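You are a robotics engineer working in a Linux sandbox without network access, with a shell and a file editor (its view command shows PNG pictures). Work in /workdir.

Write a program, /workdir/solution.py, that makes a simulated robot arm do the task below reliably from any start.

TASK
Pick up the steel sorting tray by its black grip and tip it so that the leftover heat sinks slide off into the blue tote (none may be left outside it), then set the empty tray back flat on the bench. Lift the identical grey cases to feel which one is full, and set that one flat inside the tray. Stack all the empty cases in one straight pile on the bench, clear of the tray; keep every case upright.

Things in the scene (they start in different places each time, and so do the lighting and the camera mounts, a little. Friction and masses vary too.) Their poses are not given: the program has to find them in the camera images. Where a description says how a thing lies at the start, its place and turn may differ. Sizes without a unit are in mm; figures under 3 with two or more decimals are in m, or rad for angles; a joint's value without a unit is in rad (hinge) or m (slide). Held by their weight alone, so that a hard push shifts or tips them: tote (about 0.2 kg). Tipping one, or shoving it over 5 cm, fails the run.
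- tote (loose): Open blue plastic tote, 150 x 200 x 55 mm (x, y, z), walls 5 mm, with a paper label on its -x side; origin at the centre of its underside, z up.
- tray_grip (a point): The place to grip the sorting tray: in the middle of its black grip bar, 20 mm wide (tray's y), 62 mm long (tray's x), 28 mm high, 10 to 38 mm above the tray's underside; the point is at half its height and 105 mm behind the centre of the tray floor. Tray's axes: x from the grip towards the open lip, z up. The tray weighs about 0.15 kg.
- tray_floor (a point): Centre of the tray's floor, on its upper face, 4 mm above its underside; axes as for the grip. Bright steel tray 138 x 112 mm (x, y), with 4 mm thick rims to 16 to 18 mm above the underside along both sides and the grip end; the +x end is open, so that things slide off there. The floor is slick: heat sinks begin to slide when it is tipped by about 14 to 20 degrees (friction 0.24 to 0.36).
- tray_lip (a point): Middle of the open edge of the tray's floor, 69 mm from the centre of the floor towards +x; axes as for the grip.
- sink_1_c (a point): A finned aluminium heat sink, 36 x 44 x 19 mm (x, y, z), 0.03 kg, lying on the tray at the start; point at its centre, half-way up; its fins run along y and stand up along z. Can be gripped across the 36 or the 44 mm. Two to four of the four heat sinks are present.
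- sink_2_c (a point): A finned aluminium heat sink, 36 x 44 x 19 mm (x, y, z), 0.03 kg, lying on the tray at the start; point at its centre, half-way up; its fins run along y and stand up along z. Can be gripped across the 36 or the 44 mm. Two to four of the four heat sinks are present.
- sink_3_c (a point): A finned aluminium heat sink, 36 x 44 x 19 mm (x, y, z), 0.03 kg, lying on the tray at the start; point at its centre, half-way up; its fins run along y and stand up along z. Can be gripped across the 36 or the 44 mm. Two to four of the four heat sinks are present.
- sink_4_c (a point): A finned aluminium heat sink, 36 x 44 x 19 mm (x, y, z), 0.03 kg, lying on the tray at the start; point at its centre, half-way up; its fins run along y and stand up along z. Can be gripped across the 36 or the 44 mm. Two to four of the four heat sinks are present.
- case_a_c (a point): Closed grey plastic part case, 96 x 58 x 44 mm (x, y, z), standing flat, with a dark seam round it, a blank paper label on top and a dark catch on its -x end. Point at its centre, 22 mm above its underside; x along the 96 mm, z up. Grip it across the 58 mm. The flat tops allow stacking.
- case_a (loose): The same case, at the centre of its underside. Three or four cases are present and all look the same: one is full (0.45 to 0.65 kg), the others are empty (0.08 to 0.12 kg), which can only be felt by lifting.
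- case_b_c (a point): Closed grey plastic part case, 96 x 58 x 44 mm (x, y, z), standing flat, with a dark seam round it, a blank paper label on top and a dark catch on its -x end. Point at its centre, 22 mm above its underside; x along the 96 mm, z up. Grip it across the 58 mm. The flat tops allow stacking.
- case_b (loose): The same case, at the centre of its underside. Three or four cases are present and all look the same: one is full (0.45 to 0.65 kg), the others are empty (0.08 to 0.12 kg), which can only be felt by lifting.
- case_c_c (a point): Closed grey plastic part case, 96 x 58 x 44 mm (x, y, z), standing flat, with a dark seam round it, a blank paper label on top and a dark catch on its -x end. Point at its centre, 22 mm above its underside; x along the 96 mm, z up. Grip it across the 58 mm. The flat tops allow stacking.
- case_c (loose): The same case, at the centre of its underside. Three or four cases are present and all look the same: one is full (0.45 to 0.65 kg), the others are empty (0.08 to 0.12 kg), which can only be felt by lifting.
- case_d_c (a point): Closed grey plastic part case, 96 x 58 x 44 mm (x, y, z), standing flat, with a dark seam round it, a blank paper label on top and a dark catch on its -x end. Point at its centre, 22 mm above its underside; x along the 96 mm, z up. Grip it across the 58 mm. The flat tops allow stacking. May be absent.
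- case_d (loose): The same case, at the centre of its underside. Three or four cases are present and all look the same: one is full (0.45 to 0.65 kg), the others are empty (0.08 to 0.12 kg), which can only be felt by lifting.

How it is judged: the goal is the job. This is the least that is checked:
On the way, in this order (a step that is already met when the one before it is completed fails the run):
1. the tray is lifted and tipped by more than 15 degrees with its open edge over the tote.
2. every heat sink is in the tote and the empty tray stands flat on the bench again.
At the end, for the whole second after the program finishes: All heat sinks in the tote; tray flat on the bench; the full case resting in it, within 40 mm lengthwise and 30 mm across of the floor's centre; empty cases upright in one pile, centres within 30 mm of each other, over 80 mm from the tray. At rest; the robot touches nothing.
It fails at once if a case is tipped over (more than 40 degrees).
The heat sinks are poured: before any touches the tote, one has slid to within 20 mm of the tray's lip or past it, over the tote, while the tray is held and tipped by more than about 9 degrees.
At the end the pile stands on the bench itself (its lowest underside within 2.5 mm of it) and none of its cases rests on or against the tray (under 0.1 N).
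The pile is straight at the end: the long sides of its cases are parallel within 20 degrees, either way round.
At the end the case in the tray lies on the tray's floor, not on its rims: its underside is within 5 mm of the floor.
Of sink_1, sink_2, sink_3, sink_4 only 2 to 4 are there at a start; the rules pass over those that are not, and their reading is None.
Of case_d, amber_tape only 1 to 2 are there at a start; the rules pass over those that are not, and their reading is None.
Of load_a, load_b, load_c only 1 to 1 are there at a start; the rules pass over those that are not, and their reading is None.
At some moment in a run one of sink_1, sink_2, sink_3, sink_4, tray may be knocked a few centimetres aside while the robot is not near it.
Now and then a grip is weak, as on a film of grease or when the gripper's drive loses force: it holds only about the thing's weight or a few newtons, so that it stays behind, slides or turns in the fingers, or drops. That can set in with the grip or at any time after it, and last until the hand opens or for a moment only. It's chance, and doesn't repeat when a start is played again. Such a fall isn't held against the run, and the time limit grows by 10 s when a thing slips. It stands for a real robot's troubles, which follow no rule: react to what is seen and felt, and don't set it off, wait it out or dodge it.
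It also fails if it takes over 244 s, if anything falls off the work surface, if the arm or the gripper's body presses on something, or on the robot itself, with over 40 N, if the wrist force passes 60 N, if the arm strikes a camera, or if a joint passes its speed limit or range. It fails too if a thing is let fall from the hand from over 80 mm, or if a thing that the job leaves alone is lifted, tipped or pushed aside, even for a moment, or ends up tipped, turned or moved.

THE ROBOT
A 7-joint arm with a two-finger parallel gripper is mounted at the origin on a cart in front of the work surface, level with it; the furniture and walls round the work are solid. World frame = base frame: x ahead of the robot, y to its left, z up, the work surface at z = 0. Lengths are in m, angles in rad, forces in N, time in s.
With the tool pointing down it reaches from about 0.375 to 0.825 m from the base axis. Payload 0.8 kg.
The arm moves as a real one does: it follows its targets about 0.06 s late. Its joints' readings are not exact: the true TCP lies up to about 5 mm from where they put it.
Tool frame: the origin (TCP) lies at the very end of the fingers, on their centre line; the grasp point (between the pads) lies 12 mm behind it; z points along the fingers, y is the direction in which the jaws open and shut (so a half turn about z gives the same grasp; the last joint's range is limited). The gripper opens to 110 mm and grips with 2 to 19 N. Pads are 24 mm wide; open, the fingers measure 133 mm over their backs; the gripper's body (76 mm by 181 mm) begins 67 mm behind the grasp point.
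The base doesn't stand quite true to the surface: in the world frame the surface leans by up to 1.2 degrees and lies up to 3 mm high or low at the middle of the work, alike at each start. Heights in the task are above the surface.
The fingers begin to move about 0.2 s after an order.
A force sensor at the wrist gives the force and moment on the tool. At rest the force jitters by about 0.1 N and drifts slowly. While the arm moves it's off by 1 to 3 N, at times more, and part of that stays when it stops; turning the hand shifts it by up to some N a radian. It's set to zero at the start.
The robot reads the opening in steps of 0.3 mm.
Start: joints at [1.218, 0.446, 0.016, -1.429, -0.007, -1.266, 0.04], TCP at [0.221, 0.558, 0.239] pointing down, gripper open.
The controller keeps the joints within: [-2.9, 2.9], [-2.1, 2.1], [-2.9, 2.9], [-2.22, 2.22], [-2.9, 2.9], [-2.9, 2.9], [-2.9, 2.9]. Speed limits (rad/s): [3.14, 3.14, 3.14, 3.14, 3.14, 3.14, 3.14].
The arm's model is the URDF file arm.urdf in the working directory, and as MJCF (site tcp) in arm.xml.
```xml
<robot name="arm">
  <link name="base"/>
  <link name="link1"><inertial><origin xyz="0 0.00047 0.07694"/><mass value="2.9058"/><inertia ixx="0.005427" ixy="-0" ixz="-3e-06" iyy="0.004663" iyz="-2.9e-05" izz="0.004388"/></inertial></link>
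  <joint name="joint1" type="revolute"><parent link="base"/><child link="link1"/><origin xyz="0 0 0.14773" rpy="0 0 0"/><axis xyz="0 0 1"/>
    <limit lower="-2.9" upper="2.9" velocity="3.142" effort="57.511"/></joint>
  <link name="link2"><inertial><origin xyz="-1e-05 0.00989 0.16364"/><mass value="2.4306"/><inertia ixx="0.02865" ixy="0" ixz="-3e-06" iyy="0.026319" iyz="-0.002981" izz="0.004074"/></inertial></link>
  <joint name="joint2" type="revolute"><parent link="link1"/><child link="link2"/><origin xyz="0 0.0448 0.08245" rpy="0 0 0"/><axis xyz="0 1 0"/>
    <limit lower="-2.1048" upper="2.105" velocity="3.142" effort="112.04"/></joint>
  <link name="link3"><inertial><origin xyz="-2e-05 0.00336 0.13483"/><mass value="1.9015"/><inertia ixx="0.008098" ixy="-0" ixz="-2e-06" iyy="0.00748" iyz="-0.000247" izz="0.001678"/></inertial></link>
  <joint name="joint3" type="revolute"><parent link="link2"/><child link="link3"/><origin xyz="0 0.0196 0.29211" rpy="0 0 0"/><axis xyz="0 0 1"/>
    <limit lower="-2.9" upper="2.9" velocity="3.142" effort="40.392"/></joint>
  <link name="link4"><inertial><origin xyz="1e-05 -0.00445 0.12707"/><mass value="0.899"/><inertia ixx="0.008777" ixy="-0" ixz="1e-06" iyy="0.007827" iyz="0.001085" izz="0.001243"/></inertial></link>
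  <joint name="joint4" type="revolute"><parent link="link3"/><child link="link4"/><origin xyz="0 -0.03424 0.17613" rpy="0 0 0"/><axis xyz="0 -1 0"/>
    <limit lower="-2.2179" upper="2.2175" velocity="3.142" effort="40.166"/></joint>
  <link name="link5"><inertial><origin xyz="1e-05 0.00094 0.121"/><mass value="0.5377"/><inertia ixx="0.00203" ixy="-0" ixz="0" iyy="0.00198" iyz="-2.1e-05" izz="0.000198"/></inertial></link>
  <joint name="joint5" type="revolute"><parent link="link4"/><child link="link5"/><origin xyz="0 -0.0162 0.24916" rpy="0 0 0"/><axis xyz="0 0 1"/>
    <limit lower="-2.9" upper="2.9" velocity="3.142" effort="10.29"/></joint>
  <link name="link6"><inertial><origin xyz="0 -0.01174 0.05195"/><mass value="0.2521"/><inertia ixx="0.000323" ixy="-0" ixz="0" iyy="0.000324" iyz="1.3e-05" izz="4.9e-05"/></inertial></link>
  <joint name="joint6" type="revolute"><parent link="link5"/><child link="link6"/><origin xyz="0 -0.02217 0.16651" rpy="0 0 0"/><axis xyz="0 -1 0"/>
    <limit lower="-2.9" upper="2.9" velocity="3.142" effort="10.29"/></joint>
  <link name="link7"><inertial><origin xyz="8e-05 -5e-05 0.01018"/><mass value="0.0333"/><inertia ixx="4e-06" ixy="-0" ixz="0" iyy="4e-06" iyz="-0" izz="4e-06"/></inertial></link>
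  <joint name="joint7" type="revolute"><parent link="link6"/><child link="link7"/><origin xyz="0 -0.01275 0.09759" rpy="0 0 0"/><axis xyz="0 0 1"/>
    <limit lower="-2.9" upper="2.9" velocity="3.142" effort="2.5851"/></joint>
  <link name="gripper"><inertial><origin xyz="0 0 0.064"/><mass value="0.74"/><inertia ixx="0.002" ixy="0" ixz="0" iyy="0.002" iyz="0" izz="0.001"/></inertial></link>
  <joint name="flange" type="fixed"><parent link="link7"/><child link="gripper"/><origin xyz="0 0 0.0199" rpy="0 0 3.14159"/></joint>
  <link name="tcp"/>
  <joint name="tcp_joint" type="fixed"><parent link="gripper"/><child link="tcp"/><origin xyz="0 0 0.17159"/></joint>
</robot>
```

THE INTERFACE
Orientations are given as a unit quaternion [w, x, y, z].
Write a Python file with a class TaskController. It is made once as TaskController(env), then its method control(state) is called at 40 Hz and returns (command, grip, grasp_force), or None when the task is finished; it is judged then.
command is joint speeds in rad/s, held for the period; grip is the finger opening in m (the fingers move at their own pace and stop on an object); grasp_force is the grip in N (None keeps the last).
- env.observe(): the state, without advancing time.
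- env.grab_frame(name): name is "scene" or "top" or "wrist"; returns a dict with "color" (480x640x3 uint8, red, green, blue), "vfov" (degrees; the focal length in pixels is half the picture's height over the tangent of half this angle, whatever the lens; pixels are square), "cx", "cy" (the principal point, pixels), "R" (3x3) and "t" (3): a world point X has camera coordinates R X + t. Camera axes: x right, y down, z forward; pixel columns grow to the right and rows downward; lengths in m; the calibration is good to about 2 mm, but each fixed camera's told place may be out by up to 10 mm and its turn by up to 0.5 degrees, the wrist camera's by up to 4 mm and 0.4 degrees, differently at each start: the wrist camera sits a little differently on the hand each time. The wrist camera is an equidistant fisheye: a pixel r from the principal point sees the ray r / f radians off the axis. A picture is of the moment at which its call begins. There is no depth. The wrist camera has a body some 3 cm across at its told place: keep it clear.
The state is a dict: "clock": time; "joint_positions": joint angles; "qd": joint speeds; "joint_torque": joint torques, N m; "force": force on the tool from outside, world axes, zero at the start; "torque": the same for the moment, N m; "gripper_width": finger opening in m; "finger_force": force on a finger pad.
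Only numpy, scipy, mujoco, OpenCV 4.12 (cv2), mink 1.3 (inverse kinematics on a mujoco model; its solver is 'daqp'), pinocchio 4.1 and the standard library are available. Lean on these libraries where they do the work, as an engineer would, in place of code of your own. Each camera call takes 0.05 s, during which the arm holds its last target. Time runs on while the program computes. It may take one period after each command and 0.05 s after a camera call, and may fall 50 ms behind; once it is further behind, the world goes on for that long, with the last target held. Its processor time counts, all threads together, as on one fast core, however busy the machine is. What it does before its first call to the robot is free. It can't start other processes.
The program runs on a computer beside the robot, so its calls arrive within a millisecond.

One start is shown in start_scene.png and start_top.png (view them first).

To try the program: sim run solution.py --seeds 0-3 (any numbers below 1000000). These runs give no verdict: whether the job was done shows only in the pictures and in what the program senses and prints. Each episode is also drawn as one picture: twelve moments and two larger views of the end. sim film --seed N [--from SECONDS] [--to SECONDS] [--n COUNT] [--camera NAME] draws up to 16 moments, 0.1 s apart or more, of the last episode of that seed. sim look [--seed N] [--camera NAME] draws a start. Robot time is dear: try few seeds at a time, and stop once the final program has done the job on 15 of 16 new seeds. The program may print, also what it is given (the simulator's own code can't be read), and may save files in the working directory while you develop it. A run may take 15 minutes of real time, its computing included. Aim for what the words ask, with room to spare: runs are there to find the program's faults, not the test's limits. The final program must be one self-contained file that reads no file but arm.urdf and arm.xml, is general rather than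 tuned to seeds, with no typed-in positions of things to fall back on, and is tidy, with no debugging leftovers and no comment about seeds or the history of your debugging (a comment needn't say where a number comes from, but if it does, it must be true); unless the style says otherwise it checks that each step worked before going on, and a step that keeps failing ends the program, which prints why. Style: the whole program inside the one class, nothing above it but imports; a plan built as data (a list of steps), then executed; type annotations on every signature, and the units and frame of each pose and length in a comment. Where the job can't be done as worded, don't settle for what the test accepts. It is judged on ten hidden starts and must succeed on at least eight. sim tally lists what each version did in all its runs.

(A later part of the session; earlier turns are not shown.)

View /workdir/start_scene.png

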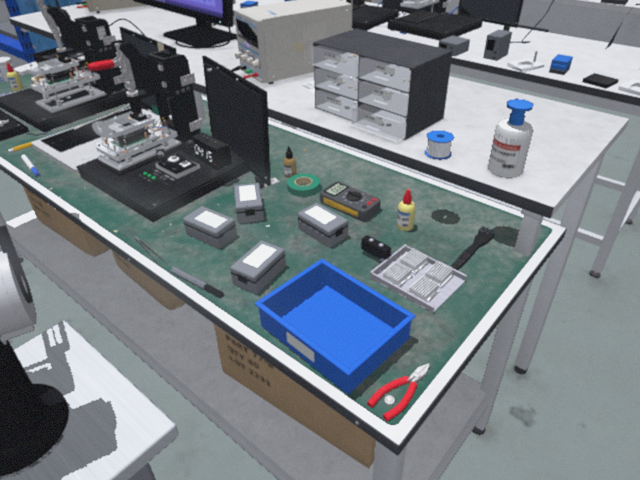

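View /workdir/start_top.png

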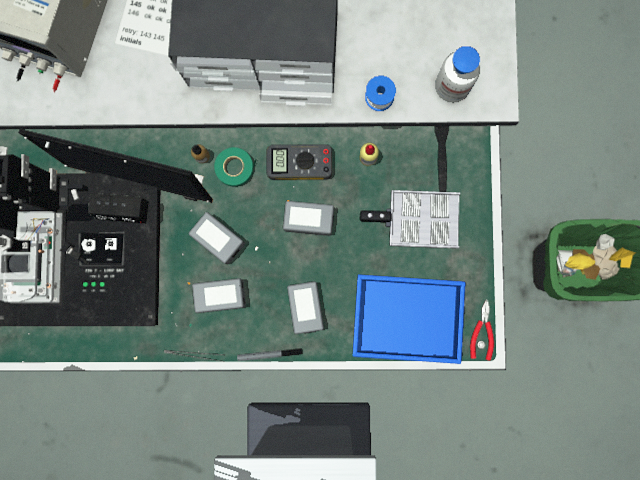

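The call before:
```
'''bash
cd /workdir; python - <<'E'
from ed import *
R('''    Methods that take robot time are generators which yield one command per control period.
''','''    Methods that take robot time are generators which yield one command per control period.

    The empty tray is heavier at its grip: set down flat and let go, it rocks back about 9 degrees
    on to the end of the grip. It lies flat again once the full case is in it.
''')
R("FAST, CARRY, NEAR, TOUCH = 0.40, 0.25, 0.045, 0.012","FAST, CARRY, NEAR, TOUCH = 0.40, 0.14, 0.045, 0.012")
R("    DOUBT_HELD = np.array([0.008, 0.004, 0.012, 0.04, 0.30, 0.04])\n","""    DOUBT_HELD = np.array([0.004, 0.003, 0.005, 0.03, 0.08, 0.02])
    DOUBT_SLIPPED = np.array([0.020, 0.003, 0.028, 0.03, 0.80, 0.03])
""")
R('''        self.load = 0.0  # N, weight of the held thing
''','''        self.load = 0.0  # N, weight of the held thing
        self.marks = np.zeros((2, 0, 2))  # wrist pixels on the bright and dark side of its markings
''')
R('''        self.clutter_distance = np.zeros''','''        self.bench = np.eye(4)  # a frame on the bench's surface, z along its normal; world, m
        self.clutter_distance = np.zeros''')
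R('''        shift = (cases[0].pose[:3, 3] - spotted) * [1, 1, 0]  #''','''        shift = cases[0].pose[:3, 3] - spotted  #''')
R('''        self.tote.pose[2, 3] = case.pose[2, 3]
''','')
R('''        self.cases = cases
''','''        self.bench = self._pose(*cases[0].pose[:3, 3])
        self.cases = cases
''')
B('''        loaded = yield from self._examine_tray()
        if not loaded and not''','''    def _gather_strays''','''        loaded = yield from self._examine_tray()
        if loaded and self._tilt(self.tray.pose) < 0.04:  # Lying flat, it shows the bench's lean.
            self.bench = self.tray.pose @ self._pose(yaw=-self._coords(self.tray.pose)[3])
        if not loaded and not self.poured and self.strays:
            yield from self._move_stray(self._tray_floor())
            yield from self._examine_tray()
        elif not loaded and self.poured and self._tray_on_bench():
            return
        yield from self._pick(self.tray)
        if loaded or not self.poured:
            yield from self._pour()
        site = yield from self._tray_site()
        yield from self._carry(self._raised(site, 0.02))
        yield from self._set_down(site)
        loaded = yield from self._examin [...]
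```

```text
seed 2: stopped at 262.92 s: the program stopped with an error, or used up its computing time (262.92 s, 35.72 s of it while the program computed)
  peaks (forces smoothed over 0.04 s; joint_speed as a share of its limit): {'wrist_N': 13.93, 'joint_speed': 0.7}
  printed:
    Traceback (most recent call last):
      File "/workdir/dev.py", line 1266, in control
        pickle.dump(s.L,open(f'd/run_{s.key}.pkl','wb'))
        ~~~~~~~~~~~^^^^^^^^^^^^^^^^^^^^^^^^^^^^^^^^^^^^^
    OSError: [Errno 27] File too large
    key 503179
    [ 10.6 s] found the tray, the tote and 4 cases
    [ 36.4 s] the empty tray was set down flat, but has rocked back on to its grip
    [ 46.6 s] the case weighs 1.4 N: empty
    [ 56.3 s] the case weighs 0.8 N: empty
    [ 68.4 s] the case weighs 1.1 N: empty
    [ 79.3 s] the case weighs 5.0 N: full
    [ 94.4 s] 'set the full case in the tray' failed: the full case is not flat in the middle of a flat tray
    [231.7 s] 'inspect the result' failed: the case is not seen in the hand
    [254.6 s] 'inspect the result' failed: the hand met something unexpected
    [262.9 s] 'inspect the result' failed: the hand met something unexpected
    [262.9 s] giving up: 'inspect the result' failed 3 times
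seed 2 drawn, picture: /workdir/pics/film_7_2.png
1 run
  10.6 fit 0 case [5] [ 0.5027 -0.0548 -0.0058 -0.1633  0.0042 -0.0198] sup 1.00 d [-0.0084 -0.0089 -0.0058  0.0112  0.0042 -0.0198] 0.11s
  10.6 fit 1 case [6] [ 0.5004 -0.0494 -0.0056 -0.17    0.0022  0.0186] sup 0.94 d [-0.0116 -0.004  -0.0056  0.0045  0.0022  0.0186] 0.09s
  10.6 fit 2 case [7] [ 0.5026 -0.0452 -0.0077 -0.1653  0.0156  0.0153] sup 1.00 d [-0.0101  0.0005 -0.0077  0.0092  0.0156  0.0153] 0.10s
  10.6 fit 3 case [5, 6, 7] [ 0.5037 -0.0501 -0.0063 -0.1673  0.0096  0.0018] sup 0.98 d [ 0.0034 -0.0001 -0.0007  0.0026  0.0074 -0.0169] 0.16s
  10.6 fit 4 case [1] [ 0.5038 -0.039  -0.0054 -0.1896  0.      0.0133] sup 0.97 d [-0.0018  0.011   0.0009 -0.0223 -0.0096  0.0117] 0.08s
  10.6 shift {'top': array([-0.0029, -0.009 , -0.0058]), 'scene': array([0., 0., 0.]), 'wrist': array([0.0003, 0.0039, 0.0012])}
  10.6 ## found the tray, the tote and 4 cases
  13.4 fit 5 tray [8] [ 0.6242 -0.1587 -0.0071 -1.8759 -0.0176 -0.0298] sup 0.99 d [-0.0015 -0.0001 -0.0008  0.0439 -0.0176 -0.0298] 0.13s
  13.4 fit 6 tray [8] [ 0.6242 -0.1585 -0.0089 -1.8702 -0.0791 -0.0208] sup 0.83 d [-0.0029 -0.0001 -0.0132  0.0496  0.0787 -0.013 ] 0.21s
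  13.4 fins 1.0
  13.4 pick tray [-0.101 -0.     0.011  0.     0.     0.   ] 0.036000000000000004 cost 7.7
  18.7 fit 7 tray [9] [ 0.6244 -0.1597  0.011  -1.8804 -0.0055 -0.0157] sup 0.59 d [ 0.0008  0.     -0.0008 -0.0038  0.0121  0.0124] 0.12s
  18.7 hold 0.0023497519233075873 [ 0.1018  0.     -0.0118 -0.0038  0.0121  0.0124] load 2.71 w 0.019856 18.96613508462906
  21.8 fit 8 tray [17] [ 0.437  -0.1737  0.0706 -1.6704 -0.0588 -0.0004] sup 0.66 d [-0.0003  0.      0.0006 -0.0005 -0.0082 -0.0023] 0.11s
  21.8 hold 0.0005678381882951999 [ 0.1015  0.0001 -0.0113 -0.0044  0.0039  0.0101] load 2.71 w 0.019856 18.966029584407806
  22.6 fit 9 tray [19] [ 0.4332 -0.1779  0.0603 -1.6744  0.2039 -0.0028] sup 0.64 d [-0.0001 -0.      0.0001 -0.0002  0.0017 -0.0007] 0.14s
  22.6 hold 3.534229023570423e-05 [ 0.1014  0.     -0.0112 -0.0046  0.0056  0.0094] load 2.71 w 0.019856 18.96623432636261
  25.1 fit 10 tray [22] [ 0.4384 -0.1632  0.0766 -1.6676  0.5898 -0.0092] sup 0.68 d [-0.0006  0.0001 -0.0032  0.0023  0.0305 -0.0126] 0.15s
  25.1 hold 0.0049778575749028706 [ 0.1007  0.0001 -0.0144 -0.0021  0.0361 -0.0032] load 2.71 w 0.019856 18.99984508752823
  26.4 fit 11 tray [24] [ 0.4395 -0.1519  0.1043 -1.6672  0.626   0.0059] sup 0.58 d [-0.0002  0.0001 -0.0004  0.0015  0.0068  0.0027] 0.11s
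  26.4 hold 0.000884651719965171 [ 0.1006  0.0003 -0.0148 -0.0006  0.043  -0.0005] load 2.71 w 0.019856 19.000030159950256
  28.0 strays 29 []
  31.2 fit 12 tray [38] [ 0.6239 -0.191   0.0136 -1.6706 -0.0182 -0.0248] sup 0.62 d [ 0.0006 -0.0001 -0.     -0.0017 -0.0067  0.0069] 0.12s
  31.2 hold 0.0009627159511744546 [ 0.1012  0.0002 -0.0148 -0.0022  0.0362  0.0064] load 2.71 w 0.019856 18.999942541122437
  33.3 release tray [ 0.6251 -0.1906 -0.0068 -1.67   -0.0104 -0.0288] [-0.8049 -0.1373  1.5708]
  36.4 fit 13 tray [39] [ 0.6257 -0.1894  0.0045 -1.6729 -0.0906 -0.0401] sup 0.86 d [-0.0012  0.0001  0.0114 -0.0055 -0.0793 -0.0073] 0.20s
  36.4 fit 14 tray [39] [ 0.6257 -0.1888  0.0041 -1.6673 -0.1638 -0.0285] sup 0.97 d [-0.0009  0.0001  0.0003 -0.0024  0.0053  0.0043] 0.13s
  36.4 fins 0.09
  36.4 ## the empty tray was set down flat, but has rocked back on to its grip
  38.9 strays 40 []
  42.2 fit 15 case [41] [ 0.5032 -0.0505 -0.0059 -0.1643  0.0274 -0.0182] sup 0.95 d [-0.0004 -0.0005  0.0004  0.0032 -0.0046 -0.0049] 0.08s
  42.2 pick case [ 0.0001 -0.0001  0.014   0.      0.0046  0.0049] 0.07400000000000001 cost 1.8
  46.6 fit 16 case [42] [ 0.5029 -0.0506  0.0135 -0.1696  0.0149 -0.0185] sup 0.68 d [-0.0011  0.0005  0.0004 -0.0045 -0.0102  0.0001] 0.11s
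  46.6 fit 17 case [42] [ 0.5031 -0.0509  0.0138 -0.1718  0.0114 -0.0237] sup 0.69 d [-0.0009  0.0002  0.0006 -0.0068 -0.0136 -0.005 ] 0.14s
  46.6 fit 18 case [42] [ 0.5029 -0.0506  0.0136 -0.1703  0.0147 -0.0172] sup 0.69 d [-0.0011  0.0005  0.0005 -0.0052 -0.0104  0.0015] 0.14s
  46.6 hold 0.00014824865211904292 [-0.0009  0.0002 -0.0134 -0.0067 -0.0182 -0.0099] load 1.37 w 0.057936 18.987144827842712
  46.6 ## the case weighs 1.4 N: empty
  46.6 fit 19 case [43] [ 0.503  -0.0504  0.0136 -0.1683  0.0157 -0.0153] sup 0.66 d [-0.0002  0.0005 -0.0002  0.0036  0.0042  0.0083] 0.13s
  46.6 fit 20 case [43] [ 0.5031 -0.0505  0.0137 -0.1677  0.0143 -0.0181] sup 0.66 d [-0.      0.0004 -0.0001  0.0042  0.0028  0.0056] 0.12s
  46.6 fit 21 case [43] [ 0.503  -0.0505  0.0136 -0.1674  0.0158 -0.0163] sup 0.66 d [-0.0002  0.0005 -0.0002  0.0045  0.0042  0.0074] 0.16s
  46.6 hold 0.0006236385818661361 [-0.001   0.0007 -0.0135 -0.0031 -0.014  -0.0016] load 1.37 w 0.057936 18.987144827842712
  49.3 release case [ 0.5057 -0.0506 -0.0053 -0.1643  0.0279 -0.0121] [-1.4607  0.1936  5.6089]
  51.8 fit 22 case [44] [ 0.556   0.031  -0.0073  2.9366 -0.0167 -0.0063] sup 0.98 d [ 0.0004 -0.0011 -0.001  -0.0302  0.0147 -0.0208] 0.11s
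  51.8 pick case [-0.0002 -0.0003  0.014   3.1413  0.0147 -0.0208] 0.07400000000000001 cost 1.2
  56.3 fit 23 case [45] [ 0.5547  0.0323  0.0112  2.9369 -0.0266  0.0092] sup 0.65 d [ 0.0023 -0.001  -0.0006  0.0004 -0.012   0.0158] 0.10s
  56.3 fit 24 case [45] [ 0.5546  0.0326  0.0111  2.9361 -0.0255  0.0056] sup 0.65 d [ 0.0024 -0.0012 -0.0007 -0.0004 -0.0109  0.0122] 0.14s
  56.3 fit 25 case [45] [ 0.5549  0.0322  0.0115  2.9366 -0.0243  0.0089] sup 0.63 d [ 0.002  -0.001  -0.0003  0.0002 -0.0097  0.0155] 0.16s
  56.3 hold 0.0015686600244314633 [-0.0023  0.001  -0.0146 -3.1409  0.0027 -0.005 ] load 0.83 w 0.057936 18.988797068595886
  56.3 ## the case weighs 0.8 N: empty
  56.3 fit 26 case [46] [ 0.5552  0.0322  0.0116  2.9346 -0.0217  0.0103] sup 0.65 d [-0.0005  0.0001  0.0004 -0.0024  0.0049  0.001 ] 0.11s
  56.3 fit 27 case [46] [ 0.5552  0.0322  0.0116  2.9347 -0.0216  0.0101] sup 0.65 d [-0.0005  0.0001  0.0004 -0.0023  0.005   0.0008] 0.11s
  56.3 fit 28 case [46] [ 0.5552  0.0322  0.0116  2.9346 -0.0215  0.0108] sup 0.65 d [-0.0005  0.0001  0.0004 -0.0023  0.0051  0.0016] 0.16s
  56.3 hold -8.883988610315814e-05 [-0.0018  0.001  -0.0142  3.1399  0.0076 -0.004 ] load 0.83 w 0.057936 18.988797068595886
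  59.0 release case [ 0.5585  0.0311 -0.0075  2.9368 -0.0271  0.0133] [-1.7046 -0.021   6.1405]
  61.9 fit 29 case [47] [ 0.6194  0.1522 -0.0094 -1.4452 -0.0028  0.0258] sup 1.00 d [ 0.0002  0.0007 -0.0031  0.0382  0.0007  0.0603] 0.11s
  61.9 pick case [-0.     -0.0173  0.0165 -1.5704  0.4397  0.0008] 0.11 cost 7.9
  68.4 fit 30 case [48] [ 0.6201  0.1545  0.0102 -1.4251  0.0002 -0.0271] sup 0.76 d [-0.0025  0.0003  0.0006  0.0209  0.0028 -0.0548] 0.13s
  68.4 hold 0.0010887207585540178 [-0.0194  0.0002 -0.0192  0.0217 -0.2477  0.0001] load 1.14 w 0.058208 18.87342721223831
  68.4 ## the case weighs 1.1 N: empty
  68.4 fit 31 case [49] [ 0.6201  0.1544  0.0103 -1.4255 -0.0001 -0.0266] sup 0.74 d [ 0.0001  0.      0.0001 -0.0004 -0.0003  0.0005] 0.09s
  68.4 hold -7.891341611777035e-05 [-0.0193  0.0003 -0.019   0.0213 -0.248   0.0008] load 1.14 w 0.058208 18.87342721223831
  70.4 release case [ 0.6209  0.1517 -0.0088 -1.4469 -0.0045 -0.0315] [-1.5506 -0.3296  4.1336]
  74.9 fit 32 case [50] [ 0.4525  0.1774 -0.0057 -2.8881 -0.0055 -0.0016] sup 0.97 d [ 0.0019  0.0021  0.0005 -0.0083  0.0291 -0.0007] 0.09s
  74.9 pick case [-0.0034 -0.      0.0143 -3.1414 -0.2209 -0.0008] 0.08600000000000001 cost -0.5
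  79.3 fit 33 case [51] [ 0.4519  0.1767  0.0149 -2.8859 -0.0262  0.0205] sup 0.81 d [ 0.0014  0.0004  0.0015  0.0024 -0.0229  0.0222] 0.09s
  79.3 hold 0.0002443219958739237 [-0.0075 -0.0004 -0.0114 -3.1391 -0.2438  0.0209] load 4.96 w 0.057936 18.991466760635376
  79.3 ## the case weighs 5.0 N: full
  82.1 fit 34 case [59] [ 0.5301  0.0105  0.0661  2.5076 -0.0295  0.0176] sup 0.66 d [ 0.0018 -0.0006 -0.0022 -0.0023 -0.022  -0.0063] 0.13s
  82.1 fit 35 case [59] [ 0.53    0.0105  0.066   2.5076 -0.0303  0.0209] sup 0.65 d [ 0.0019 -0.0005 -0.0023 -0.0023 -0.0228 -0.003 ] 0.17s
  82.1 fit 36 case [59] [ 0.5302  0.0104  0.0662  2.507  -0.0289  0.0186] sup 0.65 d [ 0.0017 -0.0006 -0.0021 -0.0029 -0.0214 -0.0053] 0.14s
  82.1 hold 0.0034430494538948697 [-0.0098  0.0002 -0.0131  3.1412 -0.2657  0.0153] load 4.96 w 0.057936 18.991784155368805
  85.3 fit 37 tray [67] [ 0.6219 -0.1853  0.0037 -1.7486 -0.1656 -0.0152] sup 0.13 d [-0.0032 -0.0041 -0.     -0.0802  0.     -0.    ] 0.13s
  85.3 fit 38 tray [67] [ 0.5972 -0.1558  0.0037 -1.6767 -0.1555 -0.007 ] sup 0.36 d [-0.0298 -0.0317  0.0037 -0.009   0.0086  0.02  ] 0.23s
  86.7 fit 39 tray [69] [ 0.5979 -0.1559  0.0043 -1.6771 -0.1554 -0.0072] sup 0.47 d [ 0.0002  0.0007  0.0006 -0.0005  0.0001 -0.0003] 0.10s
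  86.7 fit 40 tray [69] [ 0.5978 -0.1559  0.0047 -1.675  -0.1537 -0.0158] sup 0.47 d [ 0.0002  0.0006  0.001   0.0016  0.0017 -0.0085] 0.21s
  86.7 fit 41 case [70] [ 0.5968 -0.1579  0.0487  1.4671  0.0039  0.0374] sup 0.69 d [-0.0005  0.0002  0.0002  0.0065 -0.0071  0.0059] 0.13s
  86.7 fit 42 case [70] [ 0.597  -0.1582  0.0489  1.4657  0.0082  0.032 ] sup 0.71 d [-0.0007  0.0001  0.0004  0.0049 -0.0028  0.0005] 0.16s
  86.7 fit 43 case [70] [ 0.5969 -0.158   0.0487  1.4662  0.0051  0.0335] sup 0.69 d [-0.0005  0.0001  0.0002  0.0055 -0.0059  0.002 ] 0.14s
  86.7 hold -0.00028600587811052763 [-0.009   0.0001 -0.0129 -3.1369 -0.2686  0.0145] load 4.96 w 0.057936 18.99153023958206
  90.3 release case [ 0.5985 -0.1591 -0.0039  1.4598  0.0132  0.0303] [-2.5969  1.7403  6.8011]
  93.3 fit 44 case [72] [ 0.5984 -0.1581 -0.0066  1.4521 -0.006   0.02  ] sup 0.55 d [ 0.0011  0.0001 -0.0027 -0.007  -0.0177 -0.0125] 0.15s
  94.4 fit 45 case [72, 73] [ 0.6006 -0.1565 -0.0055  1.4488 -0.0481 -0.0249] sup 0.53 d [ 0.0029 -0.0019 -0.0015 -0.009  -0.06   -0.0574] 0.27s
  94.4 fit 46 case [72, 73] [ 0.6007 -0.1564 -0.0056  1.4485 -0.0481 -0.0268] sup 0.53 d [ 0.003  -0.0019 -0.0016 -0.0093 -0.06   -0.0594] 0.27s
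  94.4 fit 47 case [72, 73] [ 0.5866 -0.157  -0.0024  1.4561 -0.0004  0.3114] sup 0.64 d [ 0.001   0.0115 -0.0189 -0.0032 -0.012   0.2788] 0.22s
  94.4 fit 48 case [72, 73] [ 0.5961 -0.1646 -0.0213  1.4522 -0.3946  0.037 ] sup 0.44 d [-0.0211  0.0006 -0.0314  0.006   0.0439  0.0044] 0.32s
  94.4 fit 49 case [72, 73] [ 0.5984 -0.153  -0.0137  1.4564  0.3452  0.0129] sup 0.48 d [ 0.0187 -0.0002 -0.0239 -0.0139 -0.1165 -0.0152] 0.32s
  94.4 fit 50 case [72, 73] [ 0.5865 -0.157  -0.0024  1.4572 -0.0004  0.3133] sup 0.65 d [ 0.001   0.0116 -0.0189 -0.0021 -0.012   0.2807] 0.33s
  94.4 fit 51 case [72, 73] [ 0.5948 -0.164  -0.0194  1.4348 -0.4157  0.0706] sup 0.44 d [-0.0198  0.002  -0.03   -0.0093  0.0222  0.0306] 0.32s
  94.4 fit 52 case [72, 73] [ 0.5983 -0.153  -0.0135  1.4558  0.3458  0.0142] sup 0.49 d [ 0.0186 -0.0001 -0.0238 -0.0145 -0.116  -0.0137] 0.33s
  94.4 fit 53 tray [74] [ 0.5974 -0.1558 -0.0065 -1.6757 -0.011  -0.0326] sup 0.99 d [-0.0002 -0.0001 -0.0003  0.0062  0.0003  0.0001] 0.11s
  94.4 fit 54 tray [74] [ 0.5974 -0.1558 -0.0069 -1.6765 -0.0019 -0.0324] sup 1.00 d [-0.0002 -0.0001 -0.0007  0.0056  0.0094  0.0003] 0.17s
  94.4 ## 'set the full case in the tray' failed: the full case is not flat in the middle of a flat tray
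  99.4 fit 55 tray [75] [ 0.5969 -0.1575 -0.0038 -1.6818  0.0027 -0.0138] sup 0.99 d [ 0.0018 -0.0004  0.0031 -0.0051  0.0048  0.0186] 0.14s
  99.4 strays 75 []
 102.1 fit 56 case [76] [ 0.5881 -0.157  -0.0068  1.4518 -0.0011  0.0283] sup 0.39 d [ 0.0003 -0.0017 -0.0043 -0.0054 -0.0129 -0.0042] 0.12s
 103.1 fit 57 case [76, 77] [ 0.5879 -0.1557 -0.0044  1.4552 -0.0323  0.0351] sup 0.35 d [ 0.0015 -0.0013 -0.0019 -0.0009 -0.044   0.0024] 0.24s
 103.1 fit 58 case [76, 77] [ 0.588  -0.1559 -0.0043  1.4558 -0.0268  0.0322] sup 0.38 d [ 0.0013 -0.0014 -0.0018 -0.0006 -0.0384 -0.0004] 0.33s
 103.1 fit 59 case [76, 77] [ 0.5816 -0.165   0.0309  1.4799  0.1073  0.1246] sup 0.32 d [-0.0086  0.0044  0.0131  0.0192  0.0963  0.0916] 0.24s
 103.1 fit 60 case [76, 77] [ 0.5849 -0.155   0.02    1.4202 -0.3753  0.0872] sup 0.28 d [ 0.0027  0.0019  0.0014 -0.0225  0.0619  0.0419] 0.33s
 103.1 fit 61 case [76, 77] [ 0.5758 -0.1257 -0.0354  1.4249 -0.1376 -0.1044] sup 0.34 d [ 0.0506  0.0124 -0.0345 -0.0333 -0.6    -0.1223] 0.30s
 103.1 fit 62 case [76, 77] [ 0.5893 -0.1563  0.0173  1.4405 -0.0817 -0.0195] sup 0.35 d [ 0.001  -0.0027 -0.0002 -0.0141 -0.0938 -0.0521] 0.34s
 103.1 fit 63 case [76, 77] [ 0.5858 -0.1568 -0.0018  1.4552 -0.0067  0.3479] sup 0.69 d [-0.0081  0.0001 -0.0176 -0.0019  0.4316  0.3144] 0.33s
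 103.1 fit 64 case [76, 77] [ 0.5858 -0.1566 -0.0017  1.4551 -0.0108  0.3478] sup 0.69 d [ 0.0088  0.0001 -0.0171 -0.0019 -0.4725  0.3161] 0.34s
 103.1 fit 65 tray [78] [ 0.5973 -0.1557 -0.0065 -1.6766 -0.0116 -0.0314] sup 1.00 d [-0.     -0.0001 -0.0003 -0.0003 -0.0002  0.0013] 0.09s
 103.1 fit 66 tray [78] [ 0.5974 -0.1557 -0.0067 -1.6773 -0.0067 -0.0282] sup 1.00 d [-0.0001 -0.     -0.0005 -0.0009  0.0047  0.0045] 0.16s
 103.1 pick case [-0.      0.021   0.0144 -1.5708 -0.25   -0.    ] 0.11 cost 15.1
 110.1 fit 67 case [79] [ 0.5872 -0.1546  0.0136  1.4356 -0.0417  0.2985] sup 0.37 d [ 0.0025 -0.0018 -0.003  -0.0064 -0.04   -0.0484] 0.14s
 110.1 fit 68 case [79] [ 0.5787 -0.1624  0.0017  1.5166  0.1219  0.3568] sup 0.42 d [-0.0064  0.0012 -0.0166  0.0139  0.1414  0.0076] 0.14s
 110.1 fit 69 case [79] [ 0.5876 -0.1563  0.0103  1.4539 -0.0084  0.3013] sup 0.53 d [ 0.0008 -0.0036 -0.0058 -0.0006 -0.0025 -0.0453] 0.21s
 110.1 hold 0.008018513962153664 [ 0.0188  0.0008 -0.0256  1.5696 -0.0023  0.2047] load 4.82 w 0.095744 18.99965576827526
 112.1 fit 70 tray [82] [ 0.599  -0.1584 -0.0062 -1.675  -0.0117 -0.0316] sup 0.44 d [ 0.0025  0.0019  0.0003  0.0016 -0.0001 -0.0002] 0.10s
 112.1 fit 71 tray [82] [ 0.5984 -0.1573 -0.002  -1.6747 -0.0288 -0.0526] sup 0.46 d [ 0.0016  0.0011  0.0045  0.0013 -0.0173 -0.0212] 0.19s
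< truncated lines 135-143 >
... 0.31s
 118.5 fit 79 case [85, 86] [ 0.6028 -0.1693  0.0646 -1.6635 -0.0611  0.2318] sup 0.27 d [ 0.0096 -0.0014  0.042  -3.1298 -0.5001  0.2596] 0.31s
 118.5 fit 80 case [85, 86] [ 0.5865 -0.1638  0.0535  1.6395  0.5769  0.2294] sup 0.25 d [-0.0184  0.015   0.0249  0.1284  0.1252  0.1226] 0.34s
 118.5 fit 81 case [85, 86] [ 0.6183 -0.1691  0.029   1.4566  0.0982  0.0212] sup 0.37 d [-0.0074 -0.0179  0.007  -0.0123  0.0865 -0.0116] 0.34s
 118.5 fit 82 case [85, 86] [ 0.6182 -0.169   0.0289  1.4573  0.0977  0.0233] sup 0.39 d [-0.0036 -0.0178  0.0094 -0.0135  0.536  -0.0154] 0.30s
 118.5 fit 83 case [85, 86] [ 0.6182 -0.169   0.0289  1.4588  0.0977  0.0225] sup 0.39 d [-0.0096 -0.0179  0.003  -0.0108 -0.3639 -0.0055] 0.35s
 118.5 fit 84 tray [87] [ 0.5974 -0.156  -0.0065 -1.6776 -0.0103 -0.0315] sup 1.00 d [-0.0012 -0.001  -0.0003 -0.0023  0.001   0.0011] 0.10s
 118.5 fit 85 tray [87] [ 0.5973 -0.156  -0.0069 -1.6779 -0.0025 -0.0311] sup 1.00 d [-0.0013 -0.001  -0.0007 -0.0023  0.0089  0.0016] 0.17s
 122.6 fit 86 case [88] [ 0.56    0.0301 -0.0071  2.9374 -0.0169  0.0105] sup 1.00 d [-0.0017  0.0006  0.0004  0.0005  0.0145 -0.004 ] 0.10s
 122.6 pick case [-0.0002 -0.0001  0.014   3.1415  0.0145 -0.004 ] 0.07400000000000001 cost 1.1
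 127.3 fit 87 case [89] [ 0.5591  0.031   0.0116  2.9373 -0.0221  0.0163] sup 0.65 d [ 0.0018 -0.0006 -0.0003  0.0001 -0.0073  0.0062] 0.10s
 127.3 fit 88 case [89] [ 0.5591  0.0311  0.0115  2.936  -0.0217  0.0144] sup 0.66 d [ 0.0018 -0.0007 -0.0004 -0.0011 -0.0069  0.0042] 0.10s
 127.3 fit 89 case [89] [ 0.5591  0.0309  0.0116  2.9372 -0.0221  0.0191] sup 0.68 d [ 0.0018 -0.0005 -0.0003  0.0001 -0.0073  0.0089] 0.14s
 127.3 hold 0.00087306300214883 [-0.0018  0.0005 -0.0143 -3.1414  0.0073  0.0049] load 0.58 w 0.057936 18.987014293670654
 129.7 fit 90 case [95] [ 0.482   0.1304  0.0157  0.5885 -0.0024  0.0209] sup 0.58 d [ 0.0103 -0.0004 -0.0004  3.1328 -0.0329  0.0091] 0.11s
 129.7 fit 91 case [95] [ 0.4913  0.1357  0.0165 -2.5456 -0.0292 -0.0061] sup 0.55 d [-0.0003  0.0004  0.0008 -0.0016  0.0012  0.0059] 0.14s
 129.7 fit 92 case [95] [ 0.4916  0.1355  0.0167 -2.5447 -0.0279  0.0017] sup 0.55 d [-0.0005  0.0007  0.0009 -0.0007  0.0025  0.0137] 0.18s
 129.7 hold 0.0023898347942440112 [-0.0121  0.0009 -0.0148 -0.0085 -0.0402  0.0042] load 0.58 w 0.057936 18.986647725105286
 133.3 fit 93 case [100] [ 0.4885  0.1354  0.0091  3.1237 -0.0105 -0.0122] sup 0.69 d [ 0.0106  0.     -0.0041 -3.1391 -0.0187  0.0026] 0.11s
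 133.3 fit 94 case [100] [ 0.4887  0.1352  0.0093  3.1236 -0.0082 -0.0106] sup 0.66 d [ 0.0108 -0.0001 -0.0039 -3.1392 -0.0163  0.0043] 0.13s
 133.3 fit 95 case [100] [ 0.4885  0.1355  0.0091  3.1227 -0.0097 -0.0144] sup 0.66 d [ 0.0106  0.0001 -0.0041 -3.1401 -0.0179  0.0005] 0.13s
 133.3 hold 0.004942146480462097 [-0.0014  0.0008 -0.0185  3.1356  0.0215 -0.0014] load 0.58 w 0.057936 18.999863862991333
 147.1 release case [ 0.4825  0.1295 -0.0059  0.598   0.0098  0.0139] [-0.7215  0.7843  5.8599]
 150.8 fit 96 case [117] [ 0.4814  0.1285 -0.0063  0.6049  0.0411 -0.0062] sup 0.98 d [-0.0015 -0.0002 -0.0004  0.0065  0.0089 -0.0189] 0.10s
 152.5 fit 97 case [118] [ 0.6241  0.1501 -0.0092 -1.4438 -0.0149  0.0387] sup 1.00 d [ 0.002   0.0029 -0.0003  0.0028 -0.0113  0.0731] 0.11s
 152.5 pick case [ 0.0002 -0.0171  0.0168 -1.5768  0.4268 -0.0124] 0.11 cost 7.9
 159.0 fit 98 case [119] [ 0.6245  0.1533  0.01   -1.4206  0.0036 -0.0263] sup 0.77 d [-0.0034  0.0002  0.0001  0.0231  0.0185 -0.0665] 0.13s
 159.0 hold 0.0026874755151347907 [-0.0202  0.0002 -0.0199  0.0252 -0.2445  0.0001] load 1.02 w 0.058208 18.84843349456787
 164.1 fit 99 case [133] [ 0.4899  0.1348  0.0571 -2.5396 -0.0299 -0.0213] sup 0.50 d [ 0.0102  0.0007 -0.0009  3.137   0.0013 -0.0102] 0.11s
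 164.1 fit 100 case [133] [ 0.4906  0.1348  0.0574 -2.5374 -0.0257 -0.0109] sup 0.52 d [ 0.0108  0.0002 -0.0006  3.1392  0.0054  0.0003] 0.15s
 164.1 fit 101 case [133] [ 0.4862  0.1283  0.0599  0.6436  0.1336 -0.0382] sup 0.52 d [ 0.0033 -0.0026  0.0017  0.0358  0.103  -0.0506] 0.18s
 164.1 hold 0.0042553865288431775 [-0.0096  0.0007 -0.0178 -3.1189  0.2499 -0.0005] load 1.02 w 0.058208 18.84849339723587
 181.2 release case [0.483  0.1285 0.0377 0.6039 0.0285 0.0111] [-2.0201 -0.0424  7.2813]
 184.9 fit 102 case [154] [ 0.4902  0.1329  0.0376  0.6052  0.0579 -0.0078] sup 0.79 d [ 0.0085 -0.0005  0.0002  0.001   0.0257 -0.0205] 0.11s
 186.5 fit 103 case [155] [ 0.5057 -0.0518 -0.006  -0.1686  0.0212 -0.0246] sup 0.94 d [ 0.0002 -0.0012 -0.0008 -0.0044 -0.0108 -0.0113] 0.10s
 186.5 pick case [ 0.0002 -0.0002  0.014   0.0001  0.0108  0.0113] 0.08600000000000001 cost -1.1
 191.0 fit 104 case [156] [ 0.5046 -0.0506  0.0129 -0.1715  0.0242 -0.013 ] sup 0.63 d [-0.002   0.0009 -0.0001 -0.0031  0.0054  0.0115] 0.13s
 191.0 fit 105 case [156] [ 0.5048 -0.0509  0.0131 -0.1722  0.0211 -0.0182] sup 0.65 d [-0.0018  0.0006  0.0002 -0.0039  0.0022  0.0062] 0.12s
 191.0 fit 106 case [156] [ 0.5047 -0.0507  0.013  -0.1724  0.0232 -0.015 ] sup 0.63 d [-0.002   0.0008  0.     -0.0041  0.0044  0.0094] 0.15s
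 191.0 hold 8.240531424941015e-05 [-0.0018  0.0006 -0.0138 -0.004  -0.0086 -0.005 ] load 0.96 w 0.057936 18.988671898841858
 194.5 fit 107 case [164] [ 0.4916  0.1338  0.1029  0.608   0.0236 -0.0054] sup 0.65 d [ 0.0008 -0.0009  0.0008  0.0008 -0.0074 -0.0178] 0.11s
 194.5 fit 108 case [164] [0.4914 0.1339 0.1027 0.6087 0.024  0.0001] sup 0.63 d [ 0.0007 -0.0007  0.0006  0.0016 -0.007  -0.0123] 0.14s
 194.5 fit 109 case [164] [ 0.4917  0.1339  0.103   0.6083  0.0235 -0.0043] sup 0.63 d [ 0.001  -0.0009  0.0008  0.0011 -0.0075 -0.0167] 0.18s
 194.5 hold 0.00011290012955192386 [-0.001  -0.0003 -0.013  -0.0031 -0.016  -0.0228] load 0.96 w 0.057936 18.98881494998932
 196.7 release case [0.4936 0.1333 0.0831 0.6043 0.0258 0.01  ] [-0.4705  0.003   3.8264]
 199.2 fit 110 case [165] [ 0.4948  0.1333  0.081   0.6048  0.0213 -0.0037] sup 1.00 d [ 0.001  -0.0007 -0.0021  0.0005 -0.0109 -0.0164] 0.10s
 201.9 fit 111 tray [166] [ 0.5969 -0.158  -0.0044 -1.683  -0.0091 -0.0128] sup 0.99 d [ 0.002  -0.0003  0.0021 -0.0054  0.0014  0.0186] 0.14s
 201.9 strays 166 []
 203.4 fit 112 tray [168] [ 0.597  -0.1578 -0.0048 -1.6821 -0.0039 -0.0131] sup 0.99 d [ 0.0019 -0.0002  0.0017 -0.0043  0.0065  0.0184] 0.12s
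 206.8 fit 113 case [169] [ 0.6037 -0.1594 -0.0071  1.4689 -0.0031  0.0205] sup 0.50 d [-0.0013  0.0007 -0.0018  0.004  -0.0143 -0.0123] 0.16s
 207.9 fit 114 case [169, 170] [ 0.6061 -0.1577 -0.0058  1.4682 -0.0487 -0.0273] sup 0.50 d [ 0.0006 -0.0015 -0.0004  0.0047 -0.0599 -0.06  ] 0.17s
 207.9 fit 115 case [169, 170] [ 0.6061 -0.1576 -0.0059  1.4666 -0.0488 -0.0272] sup 0.48 d [ 0.0007 -0.0015 -0.0005  0.0032 -0.06   -0.06  ] 0.33s
 207.9 fit 116 case [169, 170] [ 0.6015 -0.1496  0.0094  1.4446 -0.2347  0.1047] sup 0.37 d [ 0.0082  0.0038 -0.0053 -0.0126 -0.2466  0.0713] 0.25s
 207.9 fit 117 case [169, 170] [ 0.618  -0.1501  0.0121  1.4989 -0.3001  0.0759] sup 0.26 d [ 0.0076 -0.0126 -0.0059  0.0424  0.1394  0.0606] 0.32s
 207.9 fit 118 case [169, 170] [ 0.6036 -0.1438 -0.0179  1.4752  0.1315  0.0394] sup 0.54 d [ 0.0272  0.0014 -0.0229  0.0061 -0.3295  0.0037] 0.31s
 207.9 fit 119 case [169, 170] [ 0.5873 -0.1532  0.0106  1.4713 -0.1283  0.4755] sup 0.52 d [ 0.0032  0.0175 -0.0046  0.0105 -0.1394  0.4424] 0.34s
 207.9 fit 120 case [169, 170] [ 0.6124 -0.1691 -0.0054  1.465  -0.0463 -0.2137] sup 0.52 d [-0.0175 -0.0095 -0.0136  0.0016  0.3923 -0.2457] 0.30s
 207.9 fit 121 case [169, 170] [ 0.604  -0.1445 -0.0169  1.4721  0.1477  0.0268] sup 0.54 d [ 0.0262  0.0009 -0.0223  0.0023 -0.3135 -0.0073] 0.32s
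 207.9 strays 168 []
 211.3 fit 122 case [171] [ 0.6024 -0.1682 -0.0375  1.4688  0.043   0.0088] sup 0.60 d [-0.0242 -0.0019 -0.0199 -0.0034  0.0317 -0.024 ] 0.17s
 212.4 fit 123 case [171, 172] [ 0.6043 -0.1436 -0.0168  1.4654 -0.0253  0.0301] sup 0.55 d [ 0.0003 -0.0006  0.0011 -0.0046 -0.0366 -0.0026] 0.31s
 212.4 fit 124 case [171, 172] [ 0.6041 -0.1438 -0.0171  1.4649 -0.0179  0.0322] sup 0.55 d [ 0.0001 -0.0005  0.0008 -0.0053 -0.0292 -0.0005] 0.34s
 212.4 fit 125 case [171, 172] [ 0.615  -0.1603 -0.0019  1.469  -0.0111 -0.2513] sup 0.67 d [-0.0152 -0.0131 -0.0037 -0.0015 -0.0223 -0.2841] 0.33s
 212.4 fit 126 case [171, 172] [ 0.5914 -0.1568 -0.0001  1.4702 -0.0423  0.332 ] sup 0.67 d [-0.0138  0.0107  0.0037  0.0008  0.3966  0.2995] 0.32s
 212.4 fit 127 case [171, 172] [ 0.609  -0.1546 -0.012   1.4648 -0.0857 -0.1069] sup 0.66 d [-0.003  -0.007  -0.017  -0.0038 -0.547  -0.1381] 0.32s
 212.4 fit 128 case [171, 172] [ 0.6001 -0.1325 -0.0111  1.4666 -0.1792  0.1626] sup 0.51 d [ 0.0111  0.0042 -0.0133  0.0017 -0.1904  0.1292] 0.29s
 212.4 fit 129 case [171, 172] [ 0.5916 -0.1575 -0.0001  1.4695 -0.0196  0.3261] sup 0.62 d [-0.0145  0.0105  0.004  -0.0008  0.4192  0.293 ] 0.34s
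 212.4 fit 130 case [171, 172] [ 0.6257 -0.1612  0.0031  1.4666 -0.019  -0.6376] sup 0.43 d [-0.0143 -0.0237 -0.0051 -0.004  -0.4803 -0.6685] 0.33s
 212.4 fit 131 tray [173] [ 0.5974 -0.1561 -0.0064 -1.6775 -0.0118 -0.0327] sup 0.97 d [ 0.0001  0.     -0.0002  0.0001 -0.0004 -0.    ] 0.10s
 212.4 fit 132 tray [173] [ 0.5974 -0.1561 -0.0067 -1.6782 -0.0065 -0.0309] sup 0.98 d [ 0.      0.0001 -0.0005 -0.0005  0.0049  0.0018] 0.17s
 212.4 pick case [ 0.     -0.021   0.0144 -1.5708  0.25    0.    ] 0.11 cost 14.0
 219.7 fit 133 case [174] [ 0.6136 -0.1624  0.0237  1.3969 -0.0491 -0.2476] sup 0.47 d [-0.0019 -0.0001  0.0069 -0.0796 -0.0191  0.0038] 0.19s
 219.7 fit 134 case [174] [ 0.6146 -0.1632  0.0248  1.4205 -0.0214 -0.2508] sup 0.48 d [-0.0026 -0.0015  0.0077 -0.0498  0.0018  0.0011] 0.15s
 219.7 fit 135 case [174] [ 0.6136 -0.1624  0.0237  1.3975 -0.0487 -0.2485] sup 0.48 d [-0.002  -0.0002  0.0069 -0.0789 -0.0189  0.0029] 0.17s
 219.7 hold -0.007255090462016993 [-0.0173 -0.0026 -0.0113  1.5221 -0.0106 -0.2486] load 4.83 w 0.096016 18.953063786029816
 221.6 fit 136 tray [176] [ 0.5986 -0.1532 -0.0069 -1.7483 -0.01   -0.0293] sup 0.26 d [-0.003   0.0009 -0.0001 -0.0702 -0.0014  0.001 ] 0.16s
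 221.6 fit 137 tray [176] [ 0.6166 -0.1652 -0.0112 -1.6739  0.0129 -0.0326] sup 0.39 d [ 0.0069  0.0202 -0.0039  0.0049  0.0192 -0.0017] 0.27s
 224.9 fit 138 tray [183] [ 0.6179 -0.1653 -0.0116 -1.6811  0.0116 -0.0313] sup 0.19 d [ 0.      0.0014 -0.0004 -0.0072 -0.001   0.0014] 0.13s
 224.9 fit 139 tray [183] [ 0.6361 -0.1672 -0.0123 -1.6743  0.0263 -0.0131] sup 0.32 d [ 0.      0.0197 -0.0005  0.0001  0.0135  0.0195] 0.27s
 229.2 fit 140 tray [194] [ 0.6426 -0.1672 -0.0124 -1.6073  0.0273 -0.0114] sup 0.11 d [-0.0007  0.0065  0.      0.067   0.0001 -0.0001] 0.12s
 229.2 fit 141 tray [194] [ 0.676  -0.17   -0.0149 -1.654   0.0204  0.0061] sup 0.21 d [-0.0013  0.04   -0.002   0.0202 -0.0062  0.0187] 0.26s
 229.2 fit 142 case [195] [ 0.629  -0.1666  0.0431  1.4365 -0.0066  0.0605] sup 0.47 d [ 0.0022  0.0077 -0.0043 -0.0311 -0.0198  0.0293] 0.09s
 229.2 fit 143 case [195] [ 0.6321 -0.1678  0.0447  1.4441 -0.005   0.0512] sup 0.45 d [ 0.0013  0.0045 -0.0026 -0.0235 -0.0179  0.0199] 0.13s
 229.2 fit 144 case [195] [ 0.6312 -0.1675  0.0442  1.4374 -0.0075  0.0554] sup 0.45 d [ 0.0015  0.0054 -0.0031 -0.0301 -0.0207  0.0242] 0.18s
 229.2 hold 0.005862546737769828 [-0.0236 -0.     -0.0173  1.4968 -0.0374 -0.2189] load 4.83 w 0.096016 18.953627943992615
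 231.7 fit 145 case [198] [ 0.6767 -0.1726  0.0003  1.4825 -0.0161  0.0298] sup 0.18 d [-0.0013  0.0008 -0.0047 -0.0057 -0.0259  0.0015] 0.14s
 231.7 fit 146 case [198] [ 0.6773 -0.1725  0.0006  1.4878 -0.0153  0.0275] sup 0.18 d [-0.0012  0.0002 -0.0044 -0.0004 -0.0249 -0.0009] 0.15s
 231.7 fit 147 case [198] [ 0.6819 -0.1684 -0.0015  1.5042 -0.0214  0.112 ] sup 0.24 d [ 0.0033 -0.0041 -0.0063  0.0161 -0.0305  0.0835] 0.20s
 231.7 ## 'inspect the result' failed: the case is not seen in the hand
 238.1 release case [ 0.5587 -0.1725  0.0081  1.4886  0.0108  0.0277] [1.3524 0.666  4.1767]
 241.5 fit 148 tray [199] [ 0.6521 -0.1631 -0.0124 -1.5974  0.0076  0.0118] sup 0.27 d [-0.0049 -0.0244  0.0025  0.0567 -0.0124  0.0045] 0.22s
 244.9 fit 149 case [200] [ 0.5633 -0.1736  0.0041  1.5543  0.0174  0.0459] sup 0.58 d [-0.0007 -0.0048 -0.0039  0.0654  0.009   0.0124] 0.14s
 245.9 fit 150 case [200, 201] [ 0.5623 -0.1729  0.0043  1.5505  0.0051  0.0745] sup 0.52 d [-0.0001 -0.0037 -0.0037  0.0621 -0.0034  0.041 ] 0.15s
 245.9 fit 151 case [200, 201] [ 0.563  -0.1729  0.0046  1.5501  0.0048  0.0584] sup 0.54 d [-0.0001 -0.0044 -0.0033  0.0617 -0.0038  0.0249] 0.22s
 245.9 fit 152 case [200, 201] [ 0.5476 -0.1878  0.0136  1.5469  0.2979  0.1699] sup 0.36 d [-0.0161  0.0093 -0.0149  0.0484  0.2891  0.135 ] 0.21s
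 245.9 fit 153 case [200, 201] [ 0.5468 -0.1732  0.0096  1.5437  0.0199  0.2   ] sup 0.48 d [-0.0095  0.0112 -0.0163  0.0611  0.4604  0.1931] 0.17s
 245.9 fit 154 case [200, 201] [ 0.5471 -0.1611  0.0098 -1.5972 -0.0205 -0.2021] sup 0.43 d [ 0.0175  0.0119 -0.0121 -3.0804  0.4375 -0.142 ] 0.22s
 245.9 fit 155 case [200, 201] [ 0.547  -0.1611  0.0098 -1.5951 -0.0202 -0.2034] sup 0.43 d [ 0.0105  0.012  -0.0186 -3.0841 -0.0115 -0.1699] 0.21s
 245.9 fit 156 case [200, 201] [ 0.5467 -0.1732  0.0097  1.5425  0.0202  0.2012] sup 0.47 d [-0.0095  0.0113 -0.0162  0.0598  0.4608  0.1937] 0.26s
 245.9 fit 157 case [200, 201] [ 0.5353 -0.1751  0.0092  1.5534  0.0687  0.6542] sup 0.47 d [ 0.0046  0.0225 -0.0196  0.0678 -0.3889  0.591 ] 0.33s
 245.9 strays 199 [array([ 0.5675, -0.1025, -0.0071,  3.0543]), array([ 0.6025, -0.105 , -0.0071,  2.9671]), array([ 0.345 , -0.3375, -0.0071,  1.4835])]
 249.8 fit 158 tray [202] [ 0.6521 -0.163  -0.0147 -1.5887  0.0109  0.0058] sup 0.27 d [-0.005  -0.0244  0.0002  0.0654 -0.009  -0.0017] 0.19s
 249.8 strays 202 [array([ 0.565 , -0.1025, -0.0071,  3.0543]), array([ 0.6   , -0.105 , -0.0071,  2.9671])]
 252.7 strays 204 [array([ 0.565 , -0.1025, -0.0071,  3.0543]), array([ 0.6   , -0.105 , -0.0071,  2.9671])]
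 252.7 pick sink [-0.0082 -0.0001  0.0057  3.1412  0.0318 -0.0136] 0.052 cost 16.9
 254.6 ## 'inspect the result' failed: the hand met something unexpected
 257.5 fit 159 tray [205] [ 0.6533 -0.1635 -0.013  -1.6192  0.0097  0.0061] sup 0.27 d [-0.0046 -0.0232  0.0019  0.0348 -0.0105 -0.0007] 0.18s
 257.5 strays 205 [array([ 0.565 , -0.1025, -0.0071,  3.0543]), array([ 0.6   , -0.105 , -0.0071,  2.9671])]
 258.2 fit 160 tray [206] [ 0.6533 -0.1635 -0.0149 -1.6141  0.0094 -0.0017] sup 0.27 d [-0.0046 -0.0233 -0.      0.04   -0.0107 -0.0086] 0.22s
 258.2 strays 206 [array([ 0.565 , -0.1025, -0.0071,  3.0543]), array([ 0.6   , -0.105 , -0.0071,  2.9671])]
 261.1 strays 208 [array([ 0.565 , -0.1025, -0.0071,  0.    ]), array([ 0.6   , -0.105 , -0.0071,  2.9671])]
 261.1 pick sink [-0.0082 -0.0001  0.0057  3.1412  0.0318 -0.0136] 0.052 cost 16.9
 262.9 ## 'inspect the result' failed: the hand met something unexpected
 262.9 ## giving up: 'inspect the result' failed 3 times

real	7m53.456s
user	0m0.041s
sys	0m0.004s
```

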